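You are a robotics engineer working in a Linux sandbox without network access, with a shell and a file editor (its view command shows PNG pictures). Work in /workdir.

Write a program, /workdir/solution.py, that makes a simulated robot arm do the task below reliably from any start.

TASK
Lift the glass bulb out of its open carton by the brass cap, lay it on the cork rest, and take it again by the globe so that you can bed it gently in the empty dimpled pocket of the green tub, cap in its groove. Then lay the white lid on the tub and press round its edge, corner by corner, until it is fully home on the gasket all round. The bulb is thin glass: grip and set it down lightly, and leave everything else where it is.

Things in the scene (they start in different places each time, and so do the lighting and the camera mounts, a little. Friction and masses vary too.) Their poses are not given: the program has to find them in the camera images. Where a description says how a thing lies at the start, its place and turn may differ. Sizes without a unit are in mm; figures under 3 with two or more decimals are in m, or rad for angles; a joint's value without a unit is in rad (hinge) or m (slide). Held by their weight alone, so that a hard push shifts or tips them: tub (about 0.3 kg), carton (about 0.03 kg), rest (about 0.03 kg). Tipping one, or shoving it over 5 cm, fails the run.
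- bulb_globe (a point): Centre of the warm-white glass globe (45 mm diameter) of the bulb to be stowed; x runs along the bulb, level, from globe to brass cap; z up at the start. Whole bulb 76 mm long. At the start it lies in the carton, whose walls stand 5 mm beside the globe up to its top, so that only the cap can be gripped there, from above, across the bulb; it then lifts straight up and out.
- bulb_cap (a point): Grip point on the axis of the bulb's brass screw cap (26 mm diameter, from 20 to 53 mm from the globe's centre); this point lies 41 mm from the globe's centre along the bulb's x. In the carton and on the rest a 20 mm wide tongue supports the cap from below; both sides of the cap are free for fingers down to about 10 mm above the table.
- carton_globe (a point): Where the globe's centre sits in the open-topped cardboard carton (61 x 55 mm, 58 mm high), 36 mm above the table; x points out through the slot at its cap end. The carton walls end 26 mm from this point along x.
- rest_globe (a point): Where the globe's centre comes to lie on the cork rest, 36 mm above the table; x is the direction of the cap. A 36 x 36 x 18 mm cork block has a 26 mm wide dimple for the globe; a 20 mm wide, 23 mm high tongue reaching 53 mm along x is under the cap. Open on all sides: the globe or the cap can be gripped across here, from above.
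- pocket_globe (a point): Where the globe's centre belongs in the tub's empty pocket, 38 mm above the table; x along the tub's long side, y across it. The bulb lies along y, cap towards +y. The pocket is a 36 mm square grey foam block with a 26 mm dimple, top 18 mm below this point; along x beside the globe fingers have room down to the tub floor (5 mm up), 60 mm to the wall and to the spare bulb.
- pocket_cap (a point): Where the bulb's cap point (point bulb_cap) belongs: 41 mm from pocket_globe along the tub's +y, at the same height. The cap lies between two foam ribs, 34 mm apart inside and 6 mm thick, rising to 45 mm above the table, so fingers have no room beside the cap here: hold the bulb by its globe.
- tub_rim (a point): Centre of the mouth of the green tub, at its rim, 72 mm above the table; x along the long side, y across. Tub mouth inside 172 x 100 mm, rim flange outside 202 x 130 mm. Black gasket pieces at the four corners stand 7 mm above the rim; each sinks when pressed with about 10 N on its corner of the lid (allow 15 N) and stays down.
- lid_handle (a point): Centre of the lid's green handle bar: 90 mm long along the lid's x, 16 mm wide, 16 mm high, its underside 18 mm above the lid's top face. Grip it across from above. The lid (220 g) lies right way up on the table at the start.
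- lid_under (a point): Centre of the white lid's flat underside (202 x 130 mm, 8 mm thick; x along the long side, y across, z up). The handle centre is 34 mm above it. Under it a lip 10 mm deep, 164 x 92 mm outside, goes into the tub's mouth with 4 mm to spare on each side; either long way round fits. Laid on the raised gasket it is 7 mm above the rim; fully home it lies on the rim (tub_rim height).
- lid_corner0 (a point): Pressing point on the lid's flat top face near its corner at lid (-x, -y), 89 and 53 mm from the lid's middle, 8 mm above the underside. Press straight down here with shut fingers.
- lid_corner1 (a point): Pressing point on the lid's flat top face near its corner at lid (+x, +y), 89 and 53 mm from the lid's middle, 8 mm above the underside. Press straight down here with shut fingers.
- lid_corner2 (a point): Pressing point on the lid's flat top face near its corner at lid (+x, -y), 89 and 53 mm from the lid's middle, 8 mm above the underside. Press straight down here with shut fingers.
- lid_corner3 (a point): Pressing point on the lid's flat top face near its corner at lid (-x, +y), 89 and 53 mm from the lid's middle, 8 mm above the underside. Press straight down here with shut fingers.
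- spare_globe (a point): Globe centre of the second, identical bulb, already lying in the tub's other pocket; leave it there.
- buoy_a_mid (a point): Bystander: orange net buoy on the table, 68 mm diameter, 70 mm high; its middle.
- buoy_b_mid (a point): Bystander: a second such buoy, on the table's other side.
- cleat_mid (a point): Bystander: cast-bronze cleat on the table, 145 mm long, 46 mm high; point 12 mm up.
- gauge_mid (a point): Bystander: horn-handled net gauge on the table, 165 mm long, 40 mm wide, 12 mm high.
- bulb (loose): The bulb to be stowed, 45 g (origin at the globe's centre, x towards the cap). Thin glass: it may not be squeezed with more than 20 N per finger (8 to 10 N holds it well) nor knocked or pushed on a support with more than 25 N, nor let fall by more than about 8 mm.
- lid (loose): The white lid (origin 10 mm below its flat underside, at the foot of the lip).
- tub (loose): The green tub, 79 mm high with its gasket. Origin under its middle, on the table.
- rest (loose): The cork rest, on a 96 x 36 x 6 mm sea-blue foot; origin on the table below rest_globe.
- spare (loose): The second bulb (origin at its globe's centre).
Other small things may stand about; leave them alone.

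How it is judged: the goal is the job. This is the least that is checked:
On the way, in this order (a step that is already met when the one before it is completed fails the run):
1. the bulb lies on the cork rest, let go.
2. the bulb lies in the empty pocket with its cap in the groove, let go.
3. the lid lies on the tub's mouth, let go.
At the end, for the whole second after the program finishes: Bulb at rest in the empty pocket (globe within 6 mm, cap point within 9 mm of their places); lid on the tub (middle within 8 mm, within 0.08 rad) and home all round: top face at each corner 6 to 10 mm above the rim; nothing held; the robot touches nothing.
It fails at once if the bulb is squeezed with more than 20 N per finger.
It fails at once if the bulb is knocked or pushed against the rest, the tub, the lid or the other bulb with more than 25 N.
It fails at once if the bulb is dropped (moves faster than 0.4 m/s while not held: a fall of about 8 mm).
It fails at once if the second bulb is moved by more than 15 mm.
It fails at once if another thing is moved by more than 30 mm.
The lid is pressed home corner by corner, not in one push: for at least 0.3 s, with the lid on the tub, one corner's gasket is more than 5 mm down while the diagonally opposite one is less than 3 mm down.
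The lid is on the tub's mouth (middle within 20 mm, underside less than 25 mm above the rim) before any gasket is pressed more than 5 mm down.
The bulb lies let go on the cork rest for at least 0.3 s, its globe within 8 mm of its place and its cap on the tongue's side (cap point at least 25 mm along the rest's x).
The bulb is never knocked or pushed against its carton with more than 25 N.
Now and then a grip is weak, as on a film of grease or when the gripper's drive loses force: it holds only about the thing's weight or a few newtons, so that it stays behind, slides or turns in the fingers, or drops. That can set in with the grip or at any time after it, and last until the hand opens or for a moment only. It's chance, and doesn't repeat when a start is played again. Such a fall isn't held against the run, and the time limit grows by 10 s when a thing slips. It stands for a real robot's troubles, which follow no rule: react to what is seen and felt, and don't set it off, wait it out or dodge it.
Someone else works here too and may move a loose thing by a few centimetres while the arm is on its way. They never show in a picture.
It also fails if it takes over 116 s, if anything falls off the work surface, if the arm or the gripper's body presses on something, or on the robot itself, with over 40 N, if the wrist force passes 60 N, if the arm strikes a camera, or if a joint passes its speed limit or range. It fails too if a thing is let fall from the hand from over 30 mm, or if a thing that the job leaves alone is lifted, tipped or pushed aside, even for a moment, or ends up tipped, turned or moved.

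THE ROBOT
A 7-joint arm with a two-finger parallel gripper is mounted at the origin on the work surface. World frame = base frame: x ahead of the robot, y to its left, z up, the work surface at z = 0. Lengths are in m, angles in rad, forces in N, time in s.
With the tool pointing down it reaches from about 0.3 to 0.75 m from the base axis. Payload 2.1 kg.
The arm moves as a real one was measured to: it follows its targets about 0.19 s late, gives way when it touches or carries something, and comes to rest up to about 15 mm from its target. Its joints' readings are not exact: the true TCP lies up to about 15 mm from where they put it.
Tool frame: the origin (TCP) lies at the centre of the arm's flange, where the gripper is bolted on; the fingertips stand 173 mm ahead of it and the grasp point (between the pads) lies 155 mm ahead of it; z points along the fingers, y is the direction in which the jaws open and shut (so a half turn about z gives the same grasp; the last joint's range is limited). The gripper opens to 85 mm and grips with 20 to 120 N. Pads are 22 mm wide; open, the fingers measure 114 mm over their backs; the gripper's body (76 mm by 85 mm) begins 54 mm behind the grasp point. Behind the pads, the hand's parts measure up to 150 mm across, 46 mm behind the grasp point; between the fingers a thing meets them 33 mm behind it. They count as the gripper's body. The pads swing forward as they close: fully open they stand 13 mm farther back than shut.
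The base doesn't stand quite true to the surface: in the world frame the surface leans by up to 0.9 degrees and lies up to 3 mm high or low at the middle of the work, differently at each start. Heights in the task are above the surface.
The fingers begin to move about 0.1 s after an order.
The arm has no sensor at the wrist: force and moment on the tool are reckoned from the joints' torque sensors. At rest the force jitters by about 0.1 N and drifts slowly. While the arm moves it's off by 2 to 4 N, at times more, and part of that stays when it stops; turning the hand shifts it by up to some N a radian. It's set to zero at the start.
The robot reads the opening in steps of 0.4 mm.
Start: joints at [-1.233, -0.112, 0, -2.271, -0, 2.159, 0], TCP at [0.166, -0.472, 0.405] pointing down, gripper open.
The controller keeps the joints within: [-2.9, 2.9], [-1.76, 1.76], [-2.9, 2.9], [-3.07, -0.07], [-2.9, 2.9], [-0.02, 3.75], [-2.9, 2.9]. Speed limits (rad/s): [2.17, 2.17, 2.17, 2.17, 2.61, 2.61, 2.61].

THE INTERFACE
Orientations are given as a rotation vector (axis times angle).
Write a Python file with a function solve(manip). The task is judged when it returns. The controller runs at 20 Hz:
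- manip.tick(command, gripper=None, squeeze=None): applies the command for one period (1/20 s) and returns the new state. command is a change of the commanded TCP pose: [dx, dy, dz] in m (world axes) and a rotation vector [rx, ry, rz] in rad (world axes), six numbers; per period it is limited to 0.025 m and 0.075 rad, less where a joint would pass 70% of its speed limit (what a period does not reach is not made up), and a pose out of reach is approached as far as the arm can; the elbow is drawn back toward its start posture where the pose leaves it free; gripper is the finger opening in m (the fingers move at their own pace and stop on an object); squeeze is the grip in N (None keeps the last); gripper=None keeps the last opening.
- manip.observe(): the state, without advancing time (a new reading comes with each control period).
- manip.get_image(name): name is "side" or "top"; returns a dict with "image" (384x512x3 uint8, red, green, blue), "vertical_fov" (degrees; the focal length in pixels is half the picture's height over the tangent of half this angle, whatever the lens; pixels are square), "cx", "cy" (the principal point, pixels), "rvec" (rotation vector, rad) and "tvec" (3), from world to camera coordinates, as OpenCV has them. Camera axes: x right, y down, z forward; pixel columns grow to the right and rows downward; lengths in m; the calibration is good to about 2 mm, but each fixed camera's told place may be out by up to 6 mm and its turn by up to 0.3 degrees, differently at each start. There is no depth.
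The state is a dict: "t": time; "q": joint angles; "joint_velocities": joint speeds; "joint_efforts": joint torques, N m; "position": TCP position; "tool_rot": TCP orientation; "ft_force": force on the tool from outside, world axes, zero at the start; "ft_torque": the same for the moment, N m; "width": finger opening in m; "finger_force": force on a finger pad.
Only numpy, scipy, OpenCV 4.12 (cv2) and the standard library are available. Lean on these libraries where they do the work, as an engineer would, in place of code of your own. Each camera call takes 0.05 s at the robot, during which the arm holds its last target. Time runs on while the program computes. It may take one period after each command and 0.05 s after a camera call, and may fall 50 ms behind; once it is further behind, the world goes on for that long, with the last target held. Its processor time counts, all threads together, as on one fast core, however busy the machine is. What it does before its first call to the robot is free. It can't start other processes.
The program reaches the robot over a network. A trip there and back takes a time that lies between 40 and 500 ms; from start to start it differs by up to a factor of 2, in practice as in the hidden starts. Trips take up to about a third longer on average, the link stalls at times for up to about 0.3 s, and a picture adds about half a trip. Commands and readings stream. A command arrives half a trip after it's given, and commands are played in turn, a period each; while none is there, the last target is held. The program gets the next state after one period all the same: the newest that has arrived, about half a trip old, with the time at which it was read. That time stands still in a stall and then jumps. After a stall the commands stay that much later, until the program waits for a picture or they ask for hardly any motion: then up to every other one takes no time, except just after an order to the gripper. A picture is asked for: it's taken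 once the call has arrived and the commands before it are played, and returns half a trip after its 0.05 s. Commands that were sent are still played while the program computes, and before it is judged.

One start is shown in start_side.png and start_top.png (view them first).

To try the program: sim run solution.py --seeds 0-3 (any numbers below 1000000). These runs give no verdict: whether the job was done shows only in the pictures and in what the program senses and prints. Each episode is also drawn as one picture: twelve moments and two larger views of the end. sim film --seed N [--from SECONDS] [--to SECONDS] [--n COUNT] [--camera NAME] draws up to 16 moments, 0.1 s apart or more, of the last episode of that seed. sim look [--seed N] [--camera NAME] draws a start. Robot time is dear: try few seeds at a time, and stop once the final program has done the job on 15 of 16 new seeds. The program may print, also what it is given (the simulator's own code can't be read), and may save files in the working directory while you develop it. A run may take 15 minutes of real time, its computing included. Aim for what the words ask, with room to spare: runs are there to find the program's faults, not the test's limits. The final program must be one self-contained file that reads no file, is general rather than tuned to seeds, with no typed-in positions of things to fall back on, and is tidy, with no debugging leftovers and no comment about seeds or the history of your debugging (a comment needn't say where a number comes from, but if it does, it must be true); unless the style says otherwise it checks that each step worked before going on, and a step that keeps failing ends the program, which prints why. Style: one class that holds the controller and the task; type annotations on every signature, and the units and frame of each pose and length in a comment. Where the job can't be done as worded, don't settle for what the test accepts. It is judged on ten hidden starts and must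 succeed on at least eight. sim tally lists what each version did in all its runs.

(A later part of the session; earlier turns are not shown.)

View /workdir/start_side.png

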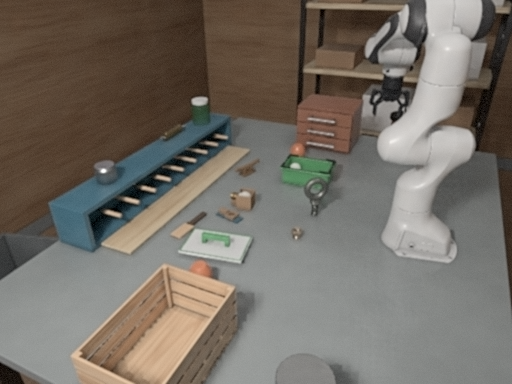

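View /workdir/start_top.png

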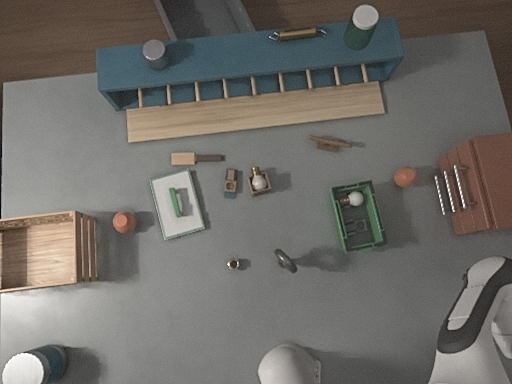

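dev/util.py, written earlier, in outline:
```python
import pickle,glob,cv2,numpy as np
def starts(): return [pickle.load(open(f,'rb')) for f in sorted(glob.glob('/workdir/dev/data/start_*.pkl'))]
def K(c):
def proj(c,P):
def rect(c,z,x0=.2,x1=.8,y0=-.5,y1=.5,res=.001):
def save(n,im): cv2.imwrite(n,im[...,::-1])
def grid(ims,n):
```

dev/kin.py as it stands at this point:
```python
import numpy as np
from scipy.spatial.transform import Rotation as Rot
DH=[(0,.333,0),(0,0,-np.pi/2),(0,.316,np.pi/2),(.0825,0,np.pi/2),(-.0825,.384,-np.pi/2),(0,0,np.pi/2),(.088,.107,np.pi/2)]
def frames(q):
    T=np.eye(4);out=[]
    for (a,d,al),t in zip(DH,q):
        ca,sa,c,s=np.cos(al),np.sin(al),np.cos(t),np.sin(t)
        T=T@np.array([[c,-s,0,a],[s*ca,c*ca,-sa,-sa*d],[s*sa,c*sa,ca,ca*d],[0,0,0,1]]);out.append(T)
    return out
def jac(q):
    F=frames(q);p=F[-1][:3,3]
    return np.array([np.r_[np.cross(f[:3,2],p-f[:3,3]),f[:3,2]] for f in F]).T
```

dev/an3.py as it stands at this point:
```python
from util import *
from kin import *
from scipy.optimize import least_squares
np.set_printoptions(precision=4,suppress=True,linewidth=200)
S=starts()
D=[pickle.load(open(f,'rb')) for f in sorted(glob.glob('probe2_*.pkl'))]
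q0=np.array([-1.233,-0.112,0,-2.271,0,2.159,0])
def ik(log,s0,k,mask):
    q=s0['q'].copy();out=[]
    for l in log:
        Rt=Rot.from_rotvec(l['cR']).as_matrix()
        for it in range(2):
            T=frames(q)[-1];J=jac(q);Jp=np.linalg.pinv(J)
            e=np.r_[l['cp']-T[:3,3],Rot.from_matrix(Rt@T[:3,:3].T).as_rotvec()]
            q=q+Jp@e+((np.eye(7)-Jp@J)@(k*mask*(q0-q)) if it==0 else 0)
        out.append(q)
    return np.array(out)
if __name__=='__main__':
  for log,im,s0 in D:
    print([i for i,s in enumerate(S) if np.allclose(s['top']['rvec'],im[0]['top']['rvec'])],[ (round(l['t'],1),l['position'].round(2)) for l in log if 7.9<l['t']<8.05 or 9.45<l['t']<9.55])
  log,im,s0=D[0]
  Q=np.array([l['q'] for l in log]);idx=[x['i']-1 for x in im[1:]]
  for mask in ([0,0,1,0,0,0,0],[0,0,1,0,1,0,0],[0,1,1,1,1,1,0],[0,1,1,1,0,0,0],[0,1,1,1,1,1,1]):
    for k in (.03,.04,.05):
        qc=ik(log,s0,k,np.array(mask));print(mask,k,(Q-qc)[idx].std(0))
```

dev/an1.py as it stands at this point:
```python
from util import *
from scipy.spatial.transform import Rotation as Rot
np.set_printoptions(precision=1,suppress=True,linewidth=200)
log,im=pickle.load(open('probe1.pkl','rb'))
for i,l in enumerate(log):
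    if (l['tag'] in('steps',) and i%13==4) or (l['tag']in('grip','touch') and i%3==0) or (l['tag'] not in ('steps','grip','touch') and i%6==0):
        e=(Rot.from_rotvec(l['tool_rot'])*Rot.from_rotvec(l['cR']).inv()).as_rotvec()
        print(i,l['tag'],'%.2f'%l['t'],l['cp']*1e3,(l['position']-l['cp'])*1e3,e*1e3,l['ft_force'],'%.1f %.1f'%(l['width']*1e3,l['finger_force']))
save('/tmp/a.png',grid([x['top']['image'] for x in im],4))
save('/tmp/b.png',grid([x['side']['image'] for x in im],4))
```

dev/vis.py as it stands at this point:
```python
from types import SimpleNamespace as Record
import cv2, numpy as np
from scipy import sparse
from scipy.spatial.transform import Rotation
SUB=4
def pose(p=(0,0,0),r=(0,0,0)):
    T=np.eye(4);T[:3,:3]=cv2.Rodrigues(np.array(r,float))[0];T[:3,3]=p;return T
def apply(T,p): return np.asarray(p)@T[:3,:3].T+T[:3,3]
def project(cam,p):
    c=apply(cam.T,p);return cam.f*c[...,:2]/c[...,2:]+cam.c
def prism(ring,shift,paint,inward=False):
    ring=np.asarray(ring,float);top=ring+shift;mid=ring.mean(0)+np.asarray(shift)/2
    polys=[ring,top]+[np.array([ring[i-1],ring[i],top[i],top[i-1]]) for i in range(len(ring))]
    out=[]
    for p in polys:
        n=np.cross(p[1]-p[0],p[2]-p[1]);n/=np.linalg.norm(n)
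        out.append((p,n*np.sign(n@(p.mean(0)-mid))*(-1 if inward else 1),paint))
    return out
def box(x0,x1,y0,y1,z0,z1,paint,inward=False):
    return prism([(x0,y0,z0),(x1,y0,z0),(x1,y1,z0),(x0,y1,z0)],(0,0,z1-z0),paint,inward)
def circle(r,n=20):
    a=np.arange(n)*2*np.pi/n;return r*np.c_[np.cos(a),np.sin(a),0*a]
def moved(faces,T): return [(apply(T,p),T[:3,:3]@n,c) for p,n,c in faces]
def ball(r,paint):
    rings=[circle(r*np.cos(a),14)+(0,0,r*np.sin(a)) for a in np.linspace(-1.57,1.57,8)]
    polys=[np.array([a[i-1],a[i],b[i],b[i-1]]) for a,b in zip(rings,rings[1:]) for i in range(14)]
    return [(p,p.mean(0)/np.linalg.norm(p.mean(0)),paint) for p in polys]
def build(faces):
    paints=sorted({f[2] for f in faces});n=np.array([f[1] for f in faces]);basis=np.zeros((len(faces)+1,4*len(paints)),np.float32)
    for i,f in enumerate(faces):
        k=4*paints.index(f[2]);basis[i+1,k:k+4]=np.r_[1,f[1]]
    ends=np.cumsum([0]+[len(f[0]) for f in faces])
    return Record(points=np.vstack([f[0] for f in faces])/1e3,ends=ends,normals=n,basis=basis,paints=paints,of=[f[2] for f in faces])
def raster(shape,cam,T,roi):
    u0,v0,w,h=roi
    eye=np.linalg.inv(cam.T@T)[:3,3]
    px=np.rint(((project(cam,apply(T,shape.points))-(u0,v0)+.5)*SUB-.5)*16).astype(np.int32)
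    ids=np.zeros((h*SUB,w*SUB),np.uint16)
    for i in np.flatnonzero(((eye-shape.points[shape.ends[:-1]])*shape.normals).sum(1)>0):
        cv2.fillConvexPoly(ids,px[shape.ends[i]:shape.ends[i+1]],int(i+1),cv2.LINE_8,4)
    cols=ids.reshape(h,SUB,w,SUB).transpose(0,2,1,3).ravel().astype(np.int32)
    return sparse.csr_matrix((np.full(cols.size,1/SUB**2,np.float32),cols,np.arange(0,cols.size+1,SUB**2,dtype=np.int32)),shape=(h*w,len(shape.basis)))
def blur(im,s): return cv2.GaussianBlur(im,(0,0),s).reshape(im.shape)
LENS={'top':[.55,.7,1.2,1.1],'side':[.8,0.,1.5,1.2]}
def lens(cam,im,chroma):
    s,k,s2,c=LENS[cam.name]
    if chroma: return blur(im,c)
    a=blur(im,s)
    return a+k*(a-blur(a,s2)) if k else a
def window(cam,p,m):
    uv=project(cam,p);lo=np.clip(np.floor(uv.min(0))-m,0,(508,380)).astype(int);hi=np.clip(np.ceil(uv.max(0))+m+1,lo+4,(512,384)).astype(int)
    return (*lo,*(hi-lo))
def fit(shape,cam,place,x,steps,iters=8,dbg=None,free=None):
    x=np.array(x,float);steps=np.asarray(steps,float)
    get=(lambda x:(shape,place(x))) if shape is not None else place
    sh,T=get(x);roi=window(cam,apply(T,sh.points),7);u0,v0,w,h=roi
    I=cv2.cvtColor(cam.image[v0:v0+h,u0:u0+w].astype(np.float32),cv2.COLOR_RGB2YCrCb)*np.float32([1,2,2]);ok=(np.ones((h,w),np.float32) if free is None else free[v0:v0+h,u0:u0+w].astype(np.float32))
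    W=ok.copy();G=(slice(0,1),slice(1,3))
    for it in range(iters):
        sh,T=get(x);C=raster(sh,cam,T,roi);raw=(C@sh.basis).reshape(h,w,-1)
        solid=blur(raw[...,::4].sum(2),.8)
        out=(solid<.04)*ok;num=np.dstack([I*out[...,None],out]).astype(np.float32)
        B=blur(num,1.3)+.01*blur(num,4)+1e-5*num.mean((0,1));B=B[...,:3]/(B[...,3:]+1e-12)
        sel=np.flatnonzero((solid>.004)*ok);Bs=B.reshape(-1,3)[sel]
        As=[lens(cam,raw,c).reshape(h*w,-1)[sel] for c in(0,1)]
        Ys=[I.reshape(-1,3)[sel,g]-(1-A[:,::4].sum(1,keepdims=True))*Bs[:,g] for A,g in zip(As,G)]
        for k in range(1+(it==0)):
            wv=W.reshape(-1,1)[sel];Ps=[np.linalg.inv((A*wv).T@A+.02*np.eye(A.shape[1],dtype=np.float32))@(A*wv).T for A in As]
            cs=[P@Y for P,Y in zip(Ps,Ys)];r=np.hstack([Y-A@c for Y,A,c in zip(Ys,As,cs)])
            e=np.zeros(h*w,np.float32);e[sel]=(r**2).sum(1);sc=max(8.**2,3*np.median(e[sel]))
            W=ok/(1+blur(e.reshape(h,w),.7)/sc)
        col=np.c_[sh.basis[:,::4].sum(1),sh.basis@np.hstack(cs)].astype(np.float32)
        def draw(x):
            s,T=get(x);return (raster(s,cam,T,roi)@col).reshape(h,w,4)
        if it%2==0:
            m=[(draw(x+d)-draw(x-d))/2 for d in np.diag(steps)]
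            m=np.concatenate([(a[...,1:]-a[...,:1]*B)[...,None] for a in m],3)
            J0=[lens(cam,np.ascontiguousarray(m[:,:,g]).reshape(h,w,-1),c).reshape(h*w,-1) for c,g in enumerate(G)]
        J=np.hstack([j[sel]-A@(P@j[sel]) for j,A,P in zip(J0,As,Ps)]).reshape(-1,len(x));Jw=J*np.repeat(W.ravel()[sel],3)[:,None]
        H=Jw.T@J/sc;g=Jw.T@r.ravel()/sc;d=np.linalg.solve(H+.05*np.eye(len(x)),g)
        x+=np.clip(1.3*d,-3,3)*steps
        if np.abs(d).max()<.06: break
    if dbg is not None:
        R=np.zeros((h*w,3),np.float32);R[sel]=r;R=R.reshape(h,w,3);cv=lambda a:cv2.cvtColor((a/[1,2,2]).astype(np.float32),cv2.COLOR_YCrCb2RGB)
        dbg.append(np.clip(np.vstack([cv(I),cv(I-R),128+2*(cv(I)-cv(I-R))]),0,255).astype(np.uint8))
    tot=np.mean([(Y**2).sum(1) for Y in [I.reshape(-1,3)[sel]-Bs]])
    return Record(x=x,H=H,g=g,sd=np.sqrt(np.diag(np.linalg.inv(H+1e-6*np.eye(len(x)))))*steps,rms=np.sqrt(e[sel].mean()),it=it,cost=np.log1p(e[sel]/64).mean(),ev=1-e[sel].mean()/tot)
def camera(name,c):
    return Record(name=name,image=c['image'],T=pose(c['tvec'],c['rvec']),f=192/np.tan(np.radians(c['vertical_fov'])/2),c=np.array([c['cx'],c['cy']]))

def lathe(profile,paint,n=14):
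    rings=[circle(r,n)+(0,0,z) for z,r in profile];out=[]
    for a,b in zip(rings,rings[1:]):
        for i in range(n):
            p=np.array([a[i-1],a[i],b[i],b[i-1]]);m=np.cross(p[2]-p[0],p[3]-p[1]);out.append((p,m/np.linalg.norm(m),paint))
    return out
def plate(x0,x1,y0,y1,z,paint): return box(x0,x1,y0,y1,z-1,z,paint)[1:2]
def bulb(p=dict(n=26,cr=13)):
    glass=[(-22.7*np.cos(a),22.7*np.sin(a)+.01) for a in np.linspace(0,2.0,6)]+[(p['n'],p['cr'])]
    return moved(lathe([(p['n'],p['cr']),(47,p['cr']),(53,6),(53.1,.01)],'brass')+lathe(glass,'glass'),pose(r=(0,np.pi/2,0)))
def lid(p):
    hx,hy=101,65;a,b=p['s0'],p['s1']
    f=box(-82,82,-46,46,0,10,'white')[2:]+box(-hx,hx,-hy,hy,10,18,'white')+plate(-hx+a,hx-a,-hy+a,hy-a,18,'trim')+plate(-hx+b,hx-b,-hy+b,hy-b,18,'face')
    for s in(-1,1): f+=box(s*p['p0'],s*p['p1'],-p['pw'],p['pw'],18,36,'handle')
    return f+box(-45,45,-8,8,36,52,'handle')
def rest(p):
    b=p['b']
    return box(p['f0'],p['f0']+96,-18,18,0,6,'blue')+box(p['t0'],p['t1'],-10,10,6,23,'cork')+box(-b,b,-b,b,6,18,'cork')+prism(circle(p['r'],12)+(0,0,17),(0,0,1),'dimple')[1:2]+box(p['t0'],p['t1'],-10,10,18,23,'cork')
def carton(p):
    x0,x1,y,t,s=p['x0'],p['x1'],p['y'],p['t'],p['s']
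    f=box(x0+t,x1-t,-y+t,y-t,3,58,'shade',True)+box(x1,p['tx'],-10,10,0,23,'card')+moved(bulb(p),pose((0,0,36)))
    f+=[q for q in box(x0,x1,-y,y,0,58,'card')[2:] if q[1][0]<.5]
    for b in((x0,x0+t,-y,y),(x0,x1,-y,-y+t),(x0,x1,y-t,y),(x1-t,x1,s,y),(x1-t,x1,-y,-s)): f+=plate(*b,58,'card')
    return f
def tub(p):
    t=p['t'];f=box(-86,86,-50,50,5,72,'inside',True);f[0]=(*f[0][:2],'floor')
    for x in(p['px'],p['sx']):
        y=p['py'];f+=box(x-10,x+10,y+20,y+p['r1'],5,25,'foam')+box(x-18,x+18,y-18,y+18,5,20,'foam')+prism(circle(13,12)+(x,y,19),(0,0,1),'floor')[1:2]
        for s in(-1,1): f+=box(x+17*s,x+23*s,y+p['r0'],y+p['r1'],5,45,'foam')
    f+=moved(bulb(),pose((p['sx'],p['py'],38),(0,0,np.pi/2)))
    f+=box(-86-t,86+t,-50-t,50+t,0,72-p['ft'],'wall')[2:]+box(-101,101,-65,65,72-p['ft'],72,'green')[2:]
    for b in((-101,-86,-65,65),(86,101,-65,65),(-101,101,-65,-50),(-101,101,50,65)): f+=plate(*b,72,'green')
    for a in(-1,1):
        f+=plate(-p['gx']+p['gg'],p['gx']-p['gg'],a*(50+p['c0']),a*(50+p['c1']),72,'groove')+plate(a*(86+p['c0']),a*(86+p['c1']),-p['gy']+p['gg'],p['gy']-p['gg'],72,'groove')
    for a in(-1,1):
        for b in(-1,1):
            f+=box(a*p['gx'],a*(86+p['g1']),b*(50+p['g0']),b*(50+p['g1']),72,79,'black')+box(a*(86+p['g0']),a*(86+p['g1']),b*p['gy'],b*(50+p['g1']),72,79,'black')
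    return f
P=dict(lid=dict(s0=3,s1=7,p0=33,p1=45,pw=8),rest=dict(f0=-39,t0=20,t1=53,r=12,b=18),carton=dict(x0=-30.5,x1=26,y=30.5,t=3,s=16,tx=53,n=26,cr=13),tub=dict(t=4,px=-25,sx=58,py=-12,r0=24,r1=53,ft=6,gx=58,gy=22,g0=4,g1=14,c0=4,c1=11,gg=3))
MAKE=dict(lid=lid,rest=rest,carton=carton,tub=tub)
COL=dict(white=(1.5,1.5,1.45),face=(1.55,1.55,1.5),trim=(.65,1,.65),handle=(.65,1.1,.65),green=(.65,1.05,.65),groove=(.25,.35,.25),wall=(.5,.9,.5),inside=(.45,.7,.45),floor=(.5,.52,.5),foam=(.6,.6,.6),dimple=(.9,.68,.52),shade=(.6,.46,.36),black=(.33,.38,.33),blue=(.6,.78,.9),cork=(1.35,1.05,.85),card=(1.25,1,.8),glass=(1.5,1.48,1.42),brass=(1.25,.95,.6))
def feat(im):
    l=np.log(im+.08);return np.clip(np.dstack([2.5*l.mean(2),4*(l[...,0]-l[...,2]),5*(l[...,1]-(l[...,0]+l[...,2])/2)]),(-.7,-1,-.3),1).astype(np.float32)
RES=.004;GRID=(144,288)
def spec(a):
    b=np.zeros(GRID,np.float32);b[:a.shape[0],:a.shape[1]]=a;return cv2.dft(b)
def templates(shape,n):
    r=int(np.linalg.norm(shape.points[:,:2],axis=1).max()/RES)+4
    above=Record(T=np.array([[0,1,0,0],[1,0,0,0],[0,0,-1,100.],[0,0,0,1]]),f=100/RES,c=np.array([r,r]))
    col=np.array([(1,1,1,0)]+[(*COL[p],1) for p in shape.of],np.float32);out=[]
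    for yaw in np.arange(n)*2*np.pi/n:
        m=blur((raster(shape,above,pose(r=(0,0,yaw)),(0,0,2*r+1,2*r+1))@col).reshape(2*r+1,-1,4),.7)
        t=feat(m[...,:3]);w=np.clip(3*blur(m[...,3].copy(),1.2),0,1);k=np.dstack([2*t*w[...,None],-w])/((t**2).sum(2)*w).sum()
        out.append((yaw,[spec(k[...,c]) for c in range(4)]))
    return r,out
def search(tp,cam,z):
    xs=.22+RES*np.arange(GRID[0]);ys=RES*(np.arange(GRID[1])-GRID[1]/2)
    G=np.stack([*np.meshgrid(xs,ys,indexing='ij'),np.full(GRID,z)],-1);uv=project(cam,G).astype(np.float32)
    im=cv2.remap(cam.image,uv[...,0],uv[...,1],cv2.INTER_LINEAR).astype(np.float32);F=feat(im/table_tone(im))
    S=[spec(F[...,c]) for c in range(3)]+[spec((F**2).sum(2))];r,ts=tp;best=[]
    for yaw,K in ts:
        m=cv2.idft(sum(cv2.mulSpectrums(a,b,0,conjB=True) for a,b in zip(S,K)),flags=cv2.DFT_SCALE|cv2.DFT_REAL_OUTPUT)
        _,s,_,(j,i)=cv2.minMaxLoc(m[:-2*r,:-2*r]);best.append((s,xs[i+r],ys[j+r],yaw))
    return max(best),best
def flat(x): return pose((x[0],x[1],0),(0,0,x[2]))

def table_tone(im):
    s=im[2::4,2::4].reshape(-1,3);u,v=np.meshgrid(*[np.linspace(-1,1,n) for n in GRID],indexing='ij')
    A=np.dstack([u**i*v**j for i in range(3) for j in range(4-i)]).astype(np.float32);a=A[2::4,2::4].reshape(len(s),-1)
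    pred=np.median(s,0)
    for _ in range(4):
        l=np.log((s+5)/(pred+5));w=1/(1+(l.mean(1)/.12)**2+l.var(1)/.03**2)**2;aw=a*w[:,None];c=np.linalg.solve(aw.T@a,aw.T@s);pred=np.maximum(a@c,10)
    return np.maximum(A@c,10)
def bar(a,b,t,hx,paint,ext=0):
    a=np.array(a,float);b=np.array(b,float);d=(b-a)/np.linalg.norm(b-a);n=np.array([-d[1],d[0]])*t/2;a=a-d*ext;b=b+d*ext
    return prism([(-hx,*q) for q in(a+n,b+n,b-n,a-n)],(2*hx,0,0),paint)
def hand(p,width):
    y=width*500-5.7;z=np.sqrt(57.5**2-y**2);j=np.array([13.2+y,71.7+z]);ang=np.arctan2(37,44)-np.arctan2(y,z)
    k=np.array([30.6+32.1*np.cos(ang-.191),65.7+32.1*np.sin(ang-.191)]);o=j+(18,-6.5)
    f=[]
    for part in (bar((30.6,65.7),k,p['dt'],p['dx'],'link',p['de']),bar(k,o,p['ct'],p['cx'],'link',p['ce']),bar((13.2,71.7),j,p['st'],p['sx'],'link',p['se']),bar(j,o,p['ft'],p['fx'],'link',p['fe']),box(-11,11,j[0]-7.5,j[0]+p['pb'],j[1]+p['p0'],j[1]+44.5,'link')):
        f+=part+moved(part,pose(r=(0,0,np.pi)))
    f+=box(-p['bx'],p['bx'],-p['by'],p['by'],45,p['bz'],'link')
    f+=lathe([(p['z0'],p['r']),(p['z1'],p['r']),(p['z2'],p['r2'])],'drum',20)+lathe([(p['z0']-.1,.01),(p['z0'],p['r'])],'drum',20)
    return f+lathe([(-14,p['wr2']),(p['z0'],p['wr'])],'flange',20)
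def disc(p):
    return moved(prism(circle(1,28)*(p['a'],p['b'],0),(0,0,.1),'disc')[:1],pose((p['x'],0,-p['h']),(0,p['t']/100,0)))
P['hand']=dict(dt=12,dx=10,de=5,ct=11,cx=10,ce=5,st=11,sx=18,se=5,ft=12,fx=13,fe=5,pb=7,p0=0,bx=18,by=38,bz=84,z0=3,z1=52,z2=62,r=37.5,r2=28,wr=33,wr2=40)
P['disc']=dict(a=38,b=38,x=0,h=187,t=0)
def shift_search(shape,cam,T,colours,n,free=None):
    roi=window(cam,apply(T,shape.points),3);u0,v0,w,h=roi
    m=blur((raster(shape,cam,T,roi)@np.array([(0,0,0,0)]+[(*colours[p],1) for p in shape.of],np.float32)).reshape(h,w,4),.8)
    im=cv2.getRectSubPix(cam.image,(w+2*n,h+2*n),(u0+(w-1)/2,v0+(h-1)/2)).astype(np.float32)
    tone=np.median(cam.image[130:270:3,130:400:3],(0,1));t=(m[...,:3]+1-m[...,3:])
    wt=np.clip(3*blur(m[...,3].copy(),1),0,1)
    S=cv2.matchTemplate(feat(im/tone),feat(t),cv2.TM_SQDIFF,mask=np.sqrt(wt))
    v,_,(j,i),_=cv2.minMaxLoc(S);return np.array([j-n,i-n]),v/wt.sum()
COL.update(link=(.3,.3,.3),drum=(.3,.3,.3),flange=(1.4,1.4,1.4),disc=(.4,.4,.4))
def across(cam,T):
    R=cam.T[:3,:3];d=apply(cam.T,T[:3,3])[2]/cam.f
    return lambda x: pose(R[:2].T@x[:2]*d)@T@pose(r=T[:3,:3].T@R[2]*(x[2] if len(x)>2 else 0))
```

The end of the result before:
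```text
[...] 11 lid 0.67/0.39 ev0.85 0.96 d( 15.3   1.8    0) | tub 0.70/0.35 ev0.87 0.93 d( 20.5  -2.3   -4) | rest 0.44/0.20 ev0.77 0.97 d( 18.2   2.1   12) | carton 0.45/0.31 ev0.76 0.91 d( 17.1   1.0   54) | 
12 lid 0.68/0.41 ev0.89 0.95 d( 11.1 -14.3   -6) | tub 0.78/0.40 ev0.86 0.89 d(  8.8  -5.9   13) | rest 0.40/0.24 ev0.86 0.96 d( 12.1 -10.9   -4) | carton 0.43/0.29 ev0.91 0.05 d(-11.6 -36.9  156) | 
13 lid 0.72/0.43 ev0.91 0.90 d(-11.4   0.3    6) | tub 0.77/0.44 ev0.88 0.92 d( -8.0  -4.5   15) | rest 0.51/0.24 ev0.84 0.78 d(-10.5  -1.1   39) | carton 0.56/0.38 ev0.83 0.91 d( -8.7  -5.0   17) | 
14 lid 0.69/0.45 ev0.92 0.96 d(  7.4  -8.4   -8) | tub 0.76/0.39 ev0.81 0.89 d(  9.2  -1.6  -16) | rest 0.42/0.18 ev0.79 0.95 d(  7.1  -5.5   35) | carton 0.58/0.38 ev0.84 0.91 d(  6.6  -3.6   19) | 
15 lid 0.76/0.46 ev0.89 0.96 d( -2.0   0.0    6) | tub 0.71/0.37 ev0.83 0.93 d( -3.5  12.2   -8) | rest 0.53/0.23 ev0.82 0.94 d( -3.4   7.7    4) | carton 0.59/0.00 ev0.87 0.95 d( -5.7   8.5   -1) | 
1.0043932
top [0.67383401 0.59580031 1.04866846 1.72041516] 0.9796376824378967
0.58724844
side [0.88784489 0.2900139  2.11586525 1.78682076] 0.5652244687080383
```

```bash
cd /workdir/dev; sed -i "s/^LENS=.*/LENS={'top':[.67,.6,1.05,1.7],'side':[.88,.28,2.1,1.75]}/" vis.py; cat > v4.py <<'E'
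from util import *
from vis import *
from kin import frames,Rot
import vis,time,sys,json
cv2.setNumThreads(1)
np.set_printoptions(precision=2,suppress=True,linewidth=200)
S=starts();poses=pickle.load(open('poses.pkl','rb'))
k=sys.argv[1]
views=[]
if k in MAKE:
    for i in range(16):
        for c in('top','side'):
            if c=='side' and (i,k) in((5,'carton'),(12,'carton'),(3,'rest'),(5,'rest'),(13,'rest'),(0,'tub'),(7,'tub'),(2,'tub'),(3,'lid')): continue
            views.append([camera(c,S[i][c]),flat,poses[i,k,c],[.0015,.0015 if c=='top' else .003,.02 if k in('lid','tub') else .05],lambda p:MAKE[k](p)])
else:
    for f in sorted(glob.glob('probe2_*.pkl')):
        for im in pickle.load(open(f,'rb'))[1][1:]:
            cam=camera('side',im['side']);T=frames(im['s']['q'])[-1];w=im['s']['width']
            d,v=shift_search(build(hand(P['hand'],w)),cam,T,COL,8)
            views.append([cam,across(cam,T),np.r_[d,0.],[.5,.5,.02],lambda p,w=w:hand(p,w)])
names=list(P[k]);v=np.array([P[k][n] for n in names],float);v0=v.copy()
for rnd in range(7):
    Hs=np.eye(len(v))*.5;gs=-(v-v0)/1.5*.5;costs=[];dbg=[]
    for V in views:
        cam,pl,x,st,mk=V;cache={}
        def get(x):
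            key=tuple(x[3:])
            if key not in cache: cache[key]=build(mk(dict(zip(names,x[3:]))))
            return cache[key],pl(x[:3])
        r=fit(get(np.r_[x,v])[0],cam,pl,x,st,6,dbg);V[2]=r.x;costs.append(r.cost)
        r=fit(None,cam,get,np.r_[r.x,v],np.r_[st,[1.5]*len(v)],1);H,g=r.H,r.g;Ki=H[3:,:3]@np.linalg.inv(H[:3,:3]+1e-3*np.eye(3))
        Hs+=H[3:,3:]-Ki@H[:3,3:];gs+=g[3:]-Ki@g[:3]
    v+=np.clip(1.4*np.linalg.solve(Hs,gs),-2,2)*1.5
    print(k,'%.4f'%np.mean(costs),'dict('+','.join('%s=%.1f'%a for a in zip(names,v))+')',flush=True)
if k=='hand':
    pad=lambda x:cv2.resize(cv2.copyMakeBorder(x,0,max(0,270-x.shape[0]),0,max(0,72-x.shape[1]),0)[:270,:72],None,fx=2.5,fy=2.5,interpolation=0)
    save('/tmp/a.png',grid([pad(d) for d in dbg[:22]],11))
E
export OMP_NUM_THREADS=1; for k in lid tub rest carton; do python3 v4.py $k > /tmp/$k.txt & done; wait; python3 v4.py hand > /tmp/hand.txt; for k in lid tub rest carton hand; do sed -n '1p;6,7p' /tmp/$k.txt; done
```

View /tmp/a.png

```text
lid 0.7927 dict(s0=0.1,s1=5.8,p0=30.0,p1=45.2,pw=9.1)
lid 0.7699 dict(s0=0.8,s1=6.6,p0=28.6,p1=45.2,pw=9.7)
lid 0.7709 dict(s0=0.5,s1=6.6,p0=28.5,p1=45.2,pw=9.7)
tub 0.8635 dict(t=3.4,px=-26.6,sx=58.3,py=-13.8,r0=24.7,r1=52.5,ft=3.0,gx=58.9,gy=22.6,g0=3.4,g1=11.9,c0=6.3,c1=10.2,gg=5.1)
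tub 0.7242 dict(t=3.2,px=-26.8,sx=58.4,py=-15.0,r0=24.7,r1=52.6,ft=3.3,gx=58.8,gy=22.8,g0=3.4,g1=11.8,c0=6.1,c1=10.0,gg=5.0)
tub 0.7224 dict(t=3.1,px=-26.8,sx=58.4,py=-15.0,r0=24.6,r1=52.6,ft=3.4,gx=58.8,gy=22.8,g0=3.4,g1=11.8,c0=6.1,c1=10.0,gg=5.0)
rest 0.5803 dict(f0=-37.0,t0=18.8,t1=52.2,r=13.6,b=18.0)
rest 0.5409 dict(f0=-35.6,t0=18.8,t1=53.1,r=13.3,b=18.2)
rest 0.5406 dict(f0=-35.6,t0=18.8,t1=53.1,r=13.3,b=18.2)
carton 0.7796 dict(x0=-29.9,x1=24.7,y=29.4,t=2.8,s=16.6,tx=50.0,n=23.5,cr=12.3)
carton 0.7129 dict(x0=-29.8,x1=24.9,y=29.4,t=2.7,s=16.5,tx=41.4,n=24.2,cr=11.7)
carton 0.7116 dict(x0=-29.8,x1=25.0,y=29.4,t=2.7,s=16.4,tx=40.3,n=24.2,cr=11.7)
hand 1.3059 dict(dt=9.0,dx=7.5,de=2.0,ct=11.2,cx=11.6,ce=4.4,st=12.3,sx=16.4,se=2.0,ft=15.0,fx=12.2,fe=4.0,pb=4.0,p0=-0.6,bx=16.3,by=35.0,bz=82.9,z0=1.2,z1=55.0,z2=59.0,r=36.0,r2=28.3,wr=35.4,wr2=37.0)
hand 0.9724 dict(dt=1.1,dx=3.7,de=-0.9,ct=10.7,cx=10.8,ce=-2.4,st=11.2,sx=15.9,se=-8.4,ft=14.1,fx=10.8,fe=3.3,pb=-0.9,p0=-6.2,bx=8.7,by=35.1,bz=86.5,z0=-2.1,z1=49.1,z2=53.1,r=35.4,r2=26.6,wr=36.6,wr2=26.9)
hand 0.9529 dict(dt=0.7,dx=2.3,de=1.6,ct=10.2,cx=10.9,ce=-2.4,st=11.2,sx=16.0,se=-9.2,ft=13.5,fx=10.9,fe=3.5,pb=-1.3,p0=-6.7,bx=8.6,by=35.2,bz=86.7,z0=-2.3,z1=48.4,z2=52.6,r=35.4,r2=26.1,wr=36.5,wr2=25.4)
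```

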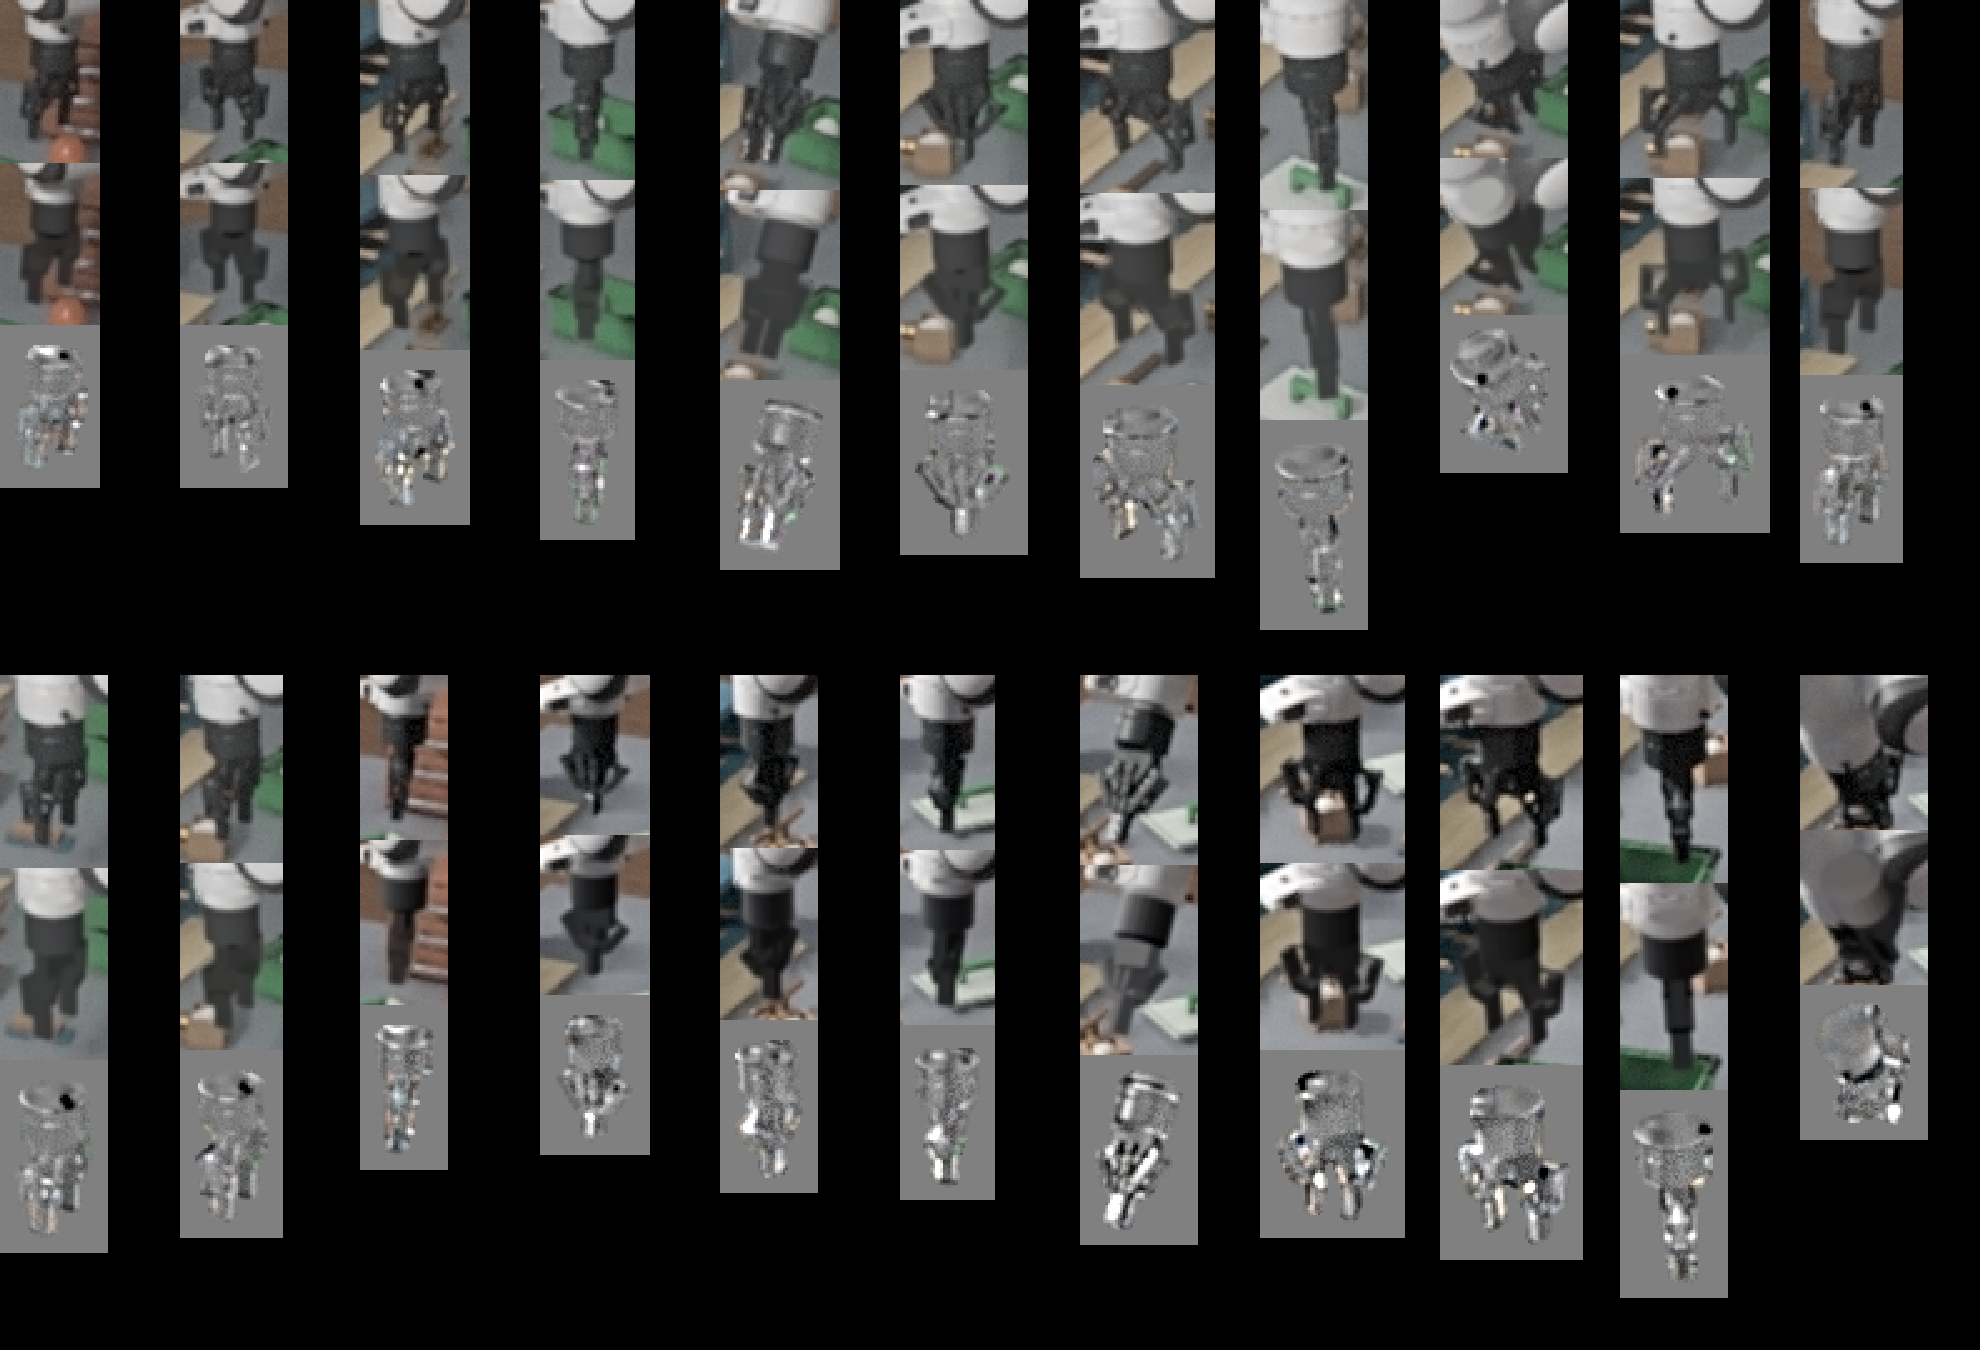

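```bash
cd /workdir/dev; python3 - <<'E'
s=open('vis.py').read()
s=s.replace("dbg=None,free=None):","dbg=None,free=None,back=None):")
s=s.replace("    W=ok.copy();G=","    B0=0*I if back is None else cv2.cvtColor(back[v0:v0+h,u0:u0+w].astype(np.float32),cv2.COLOR_RGB2YCrCb)*np.float32([1,2,2])\n    W=ok.copy();G=")
s=s.replace("num=np.dstack([I*out[...,None],out])","num=np.dstack([(I-B0)*out[...,None],out])").replace("B=B[...,:3]/(B[...,3:]+1e-12)","B=B0+B[...,:3]/(B[...,3:]+1e-12)")
s=s.replace("j[1]+44.5,'link')","j[1]+44.5,'pad')").replace("COL.update(","COL.update(pad=(.4,.4,.4),")
s+='''
P['lid']=dict(s0=1,s1=6.6,p0=29,p1=45,pw=9)
P['tub']=dict(t=3.1,px=-26.8,sx=58.4,py=-15.0,r0=24.6,r1=52.6,ft=3.4,gx=58.8,gy=22.8,g0=3.4,g1=11.8,c0=6.1,c1=10.0,gg=5.0)
P['rest']=dict(f0=-35.6,t0=18.8,t1=53.1,r=13.3,b=18.1)
P['carton']=dict(x0=-29.8,x1=25.0,y=29.4,t=2.7,s=16.4,tx=45,n=24.2,cr=12)
'''
open('vis.py','w').write(s)
s=open('v4.py').read()
s=s.replace("        for im in pickle.load(open(f,'rb'))[1][1:]:\n","        ims=pickle.load(open(f,'rb'))[1]\n        for im in ims[1:9]+ims[10:]:\n").replace("T=frames(","cam.back=ims[0]['side']['image'];T=frames(").replace("6,dbg)","6,dbg,back=getattr(cam,'back',None))").replace("len(v)],1)","len(v)],1,back=getattr(cam,'back',None))")
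open('v4.py','w').write(s)
E
export OMP_NUM_THREADS=1; python3 v4.py hand
```

View /tmp/a.png

```text
hand 1.2109 dict(dt=9.0,dx=7.9,de=2.0,ct=10.7,cx=11.6,ce=2.1,st=11.3,sx=16.1,se=2.0,ft=14.8,fx=11.8,fe=4.5,pb=4.0,p0=-0.5,bx=15.6,by=35.0,bz=84.2,z0=0.7,z1=54.5,z2=59.0,r=36.1,r2=28.0,wr=35.6,wr2=37.0)
hand 1.0166 dict(dt=6.0,dx=9.8,de=0.3,ct=11.0,cx=11.0,ce=-0.6,st=11.1,sx=15.3,se=-1.0,ft=15.4,fx=11.2,fe=3.6,pb=2.5,p0=-0.8,bx=13.5,by=33.8,bz=85.3,z0=-0.8,z1=53.1,z2=56.0,r=35.6,r2=29.8,wr=37.8,wr2=34.0)
hand 0.9667 dict(dt=3.5,dx=8.8,de=-0.6,ct=11.1,cx=10.9,ce=-1.8,st=10.5,sx=15.3,se=-4.0,ft=15.6,fx=10.8,fe=3.2,pb=2.0,p0=-1.0,bx=11.5,by=33.9,bz=86.7,z0=-1.8,z1=52.1,z2=53.9,r=35.6,r2=30.9,wr=38.0,wr2=31.1)
hand 0.9282 dict(dt=2.4,dx=7.1,de=-1.7,ct=11.4,cx=10.8,ce=-2.2,st=10.3,sx=15.6,se=-6.4,ft=15.4,fx=10.6,fe=3.3,pb=1.7,p0=-0.7,bx=10.2,by=34.5,bz=87.5,z0=-2.3,z1=50.6,z2=53.3,r=35.5,r2=30.0,wr=38.2,wr2=29.0)
hand 0.9126 dict(dt=1.8,dx=5.2,de=-2.8,ct=11.3,cx=10.8,ce=-2.4,st=10.4,sx=15.7,se=-8.3,ft=14.8,fx=10.7,fe=3.4,pb=1.4,p0=-0.0,bx=9.5,by=34.9,bz=87.9,z0=-2.7,z1=49.8,z2=51.8,r=35.5,r2=30.5,wr=38.4,wr2=27.3)
hand 0.8925 dict(dt=1.2,dx=3.0,de=-1.4,ct=11.3,cx=10.7,ce=-2.7,st=10.6,sx=15.7,se=-9.1,ft=14.3,fx=10.8,fe=3.6,pb=1.3,p0=1.0,bx=9.3,by=35.0,bz=88.1,z0=-3.0,z1=48.9,z2=51.9,r=35.6,r2=29.4,wr=38.6,wr2=26.0)
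hand 0.8905 dict(dt=1.1,dx=1.9,de=-1.6,ct=10.9,cx=10.8,ce=-2.7,st=10.7,sx=15.7,se=-10.1,ft=13.6,fx=10.8,fe=3.9,pb=1.1,p0=2.0,bx=9.2,by=35.0,bz=87.8,z0=-3.6,z1=48.4,z2=50.9,r=35.5,r2=29.6,wr=38.9,wr2=24.8)
```

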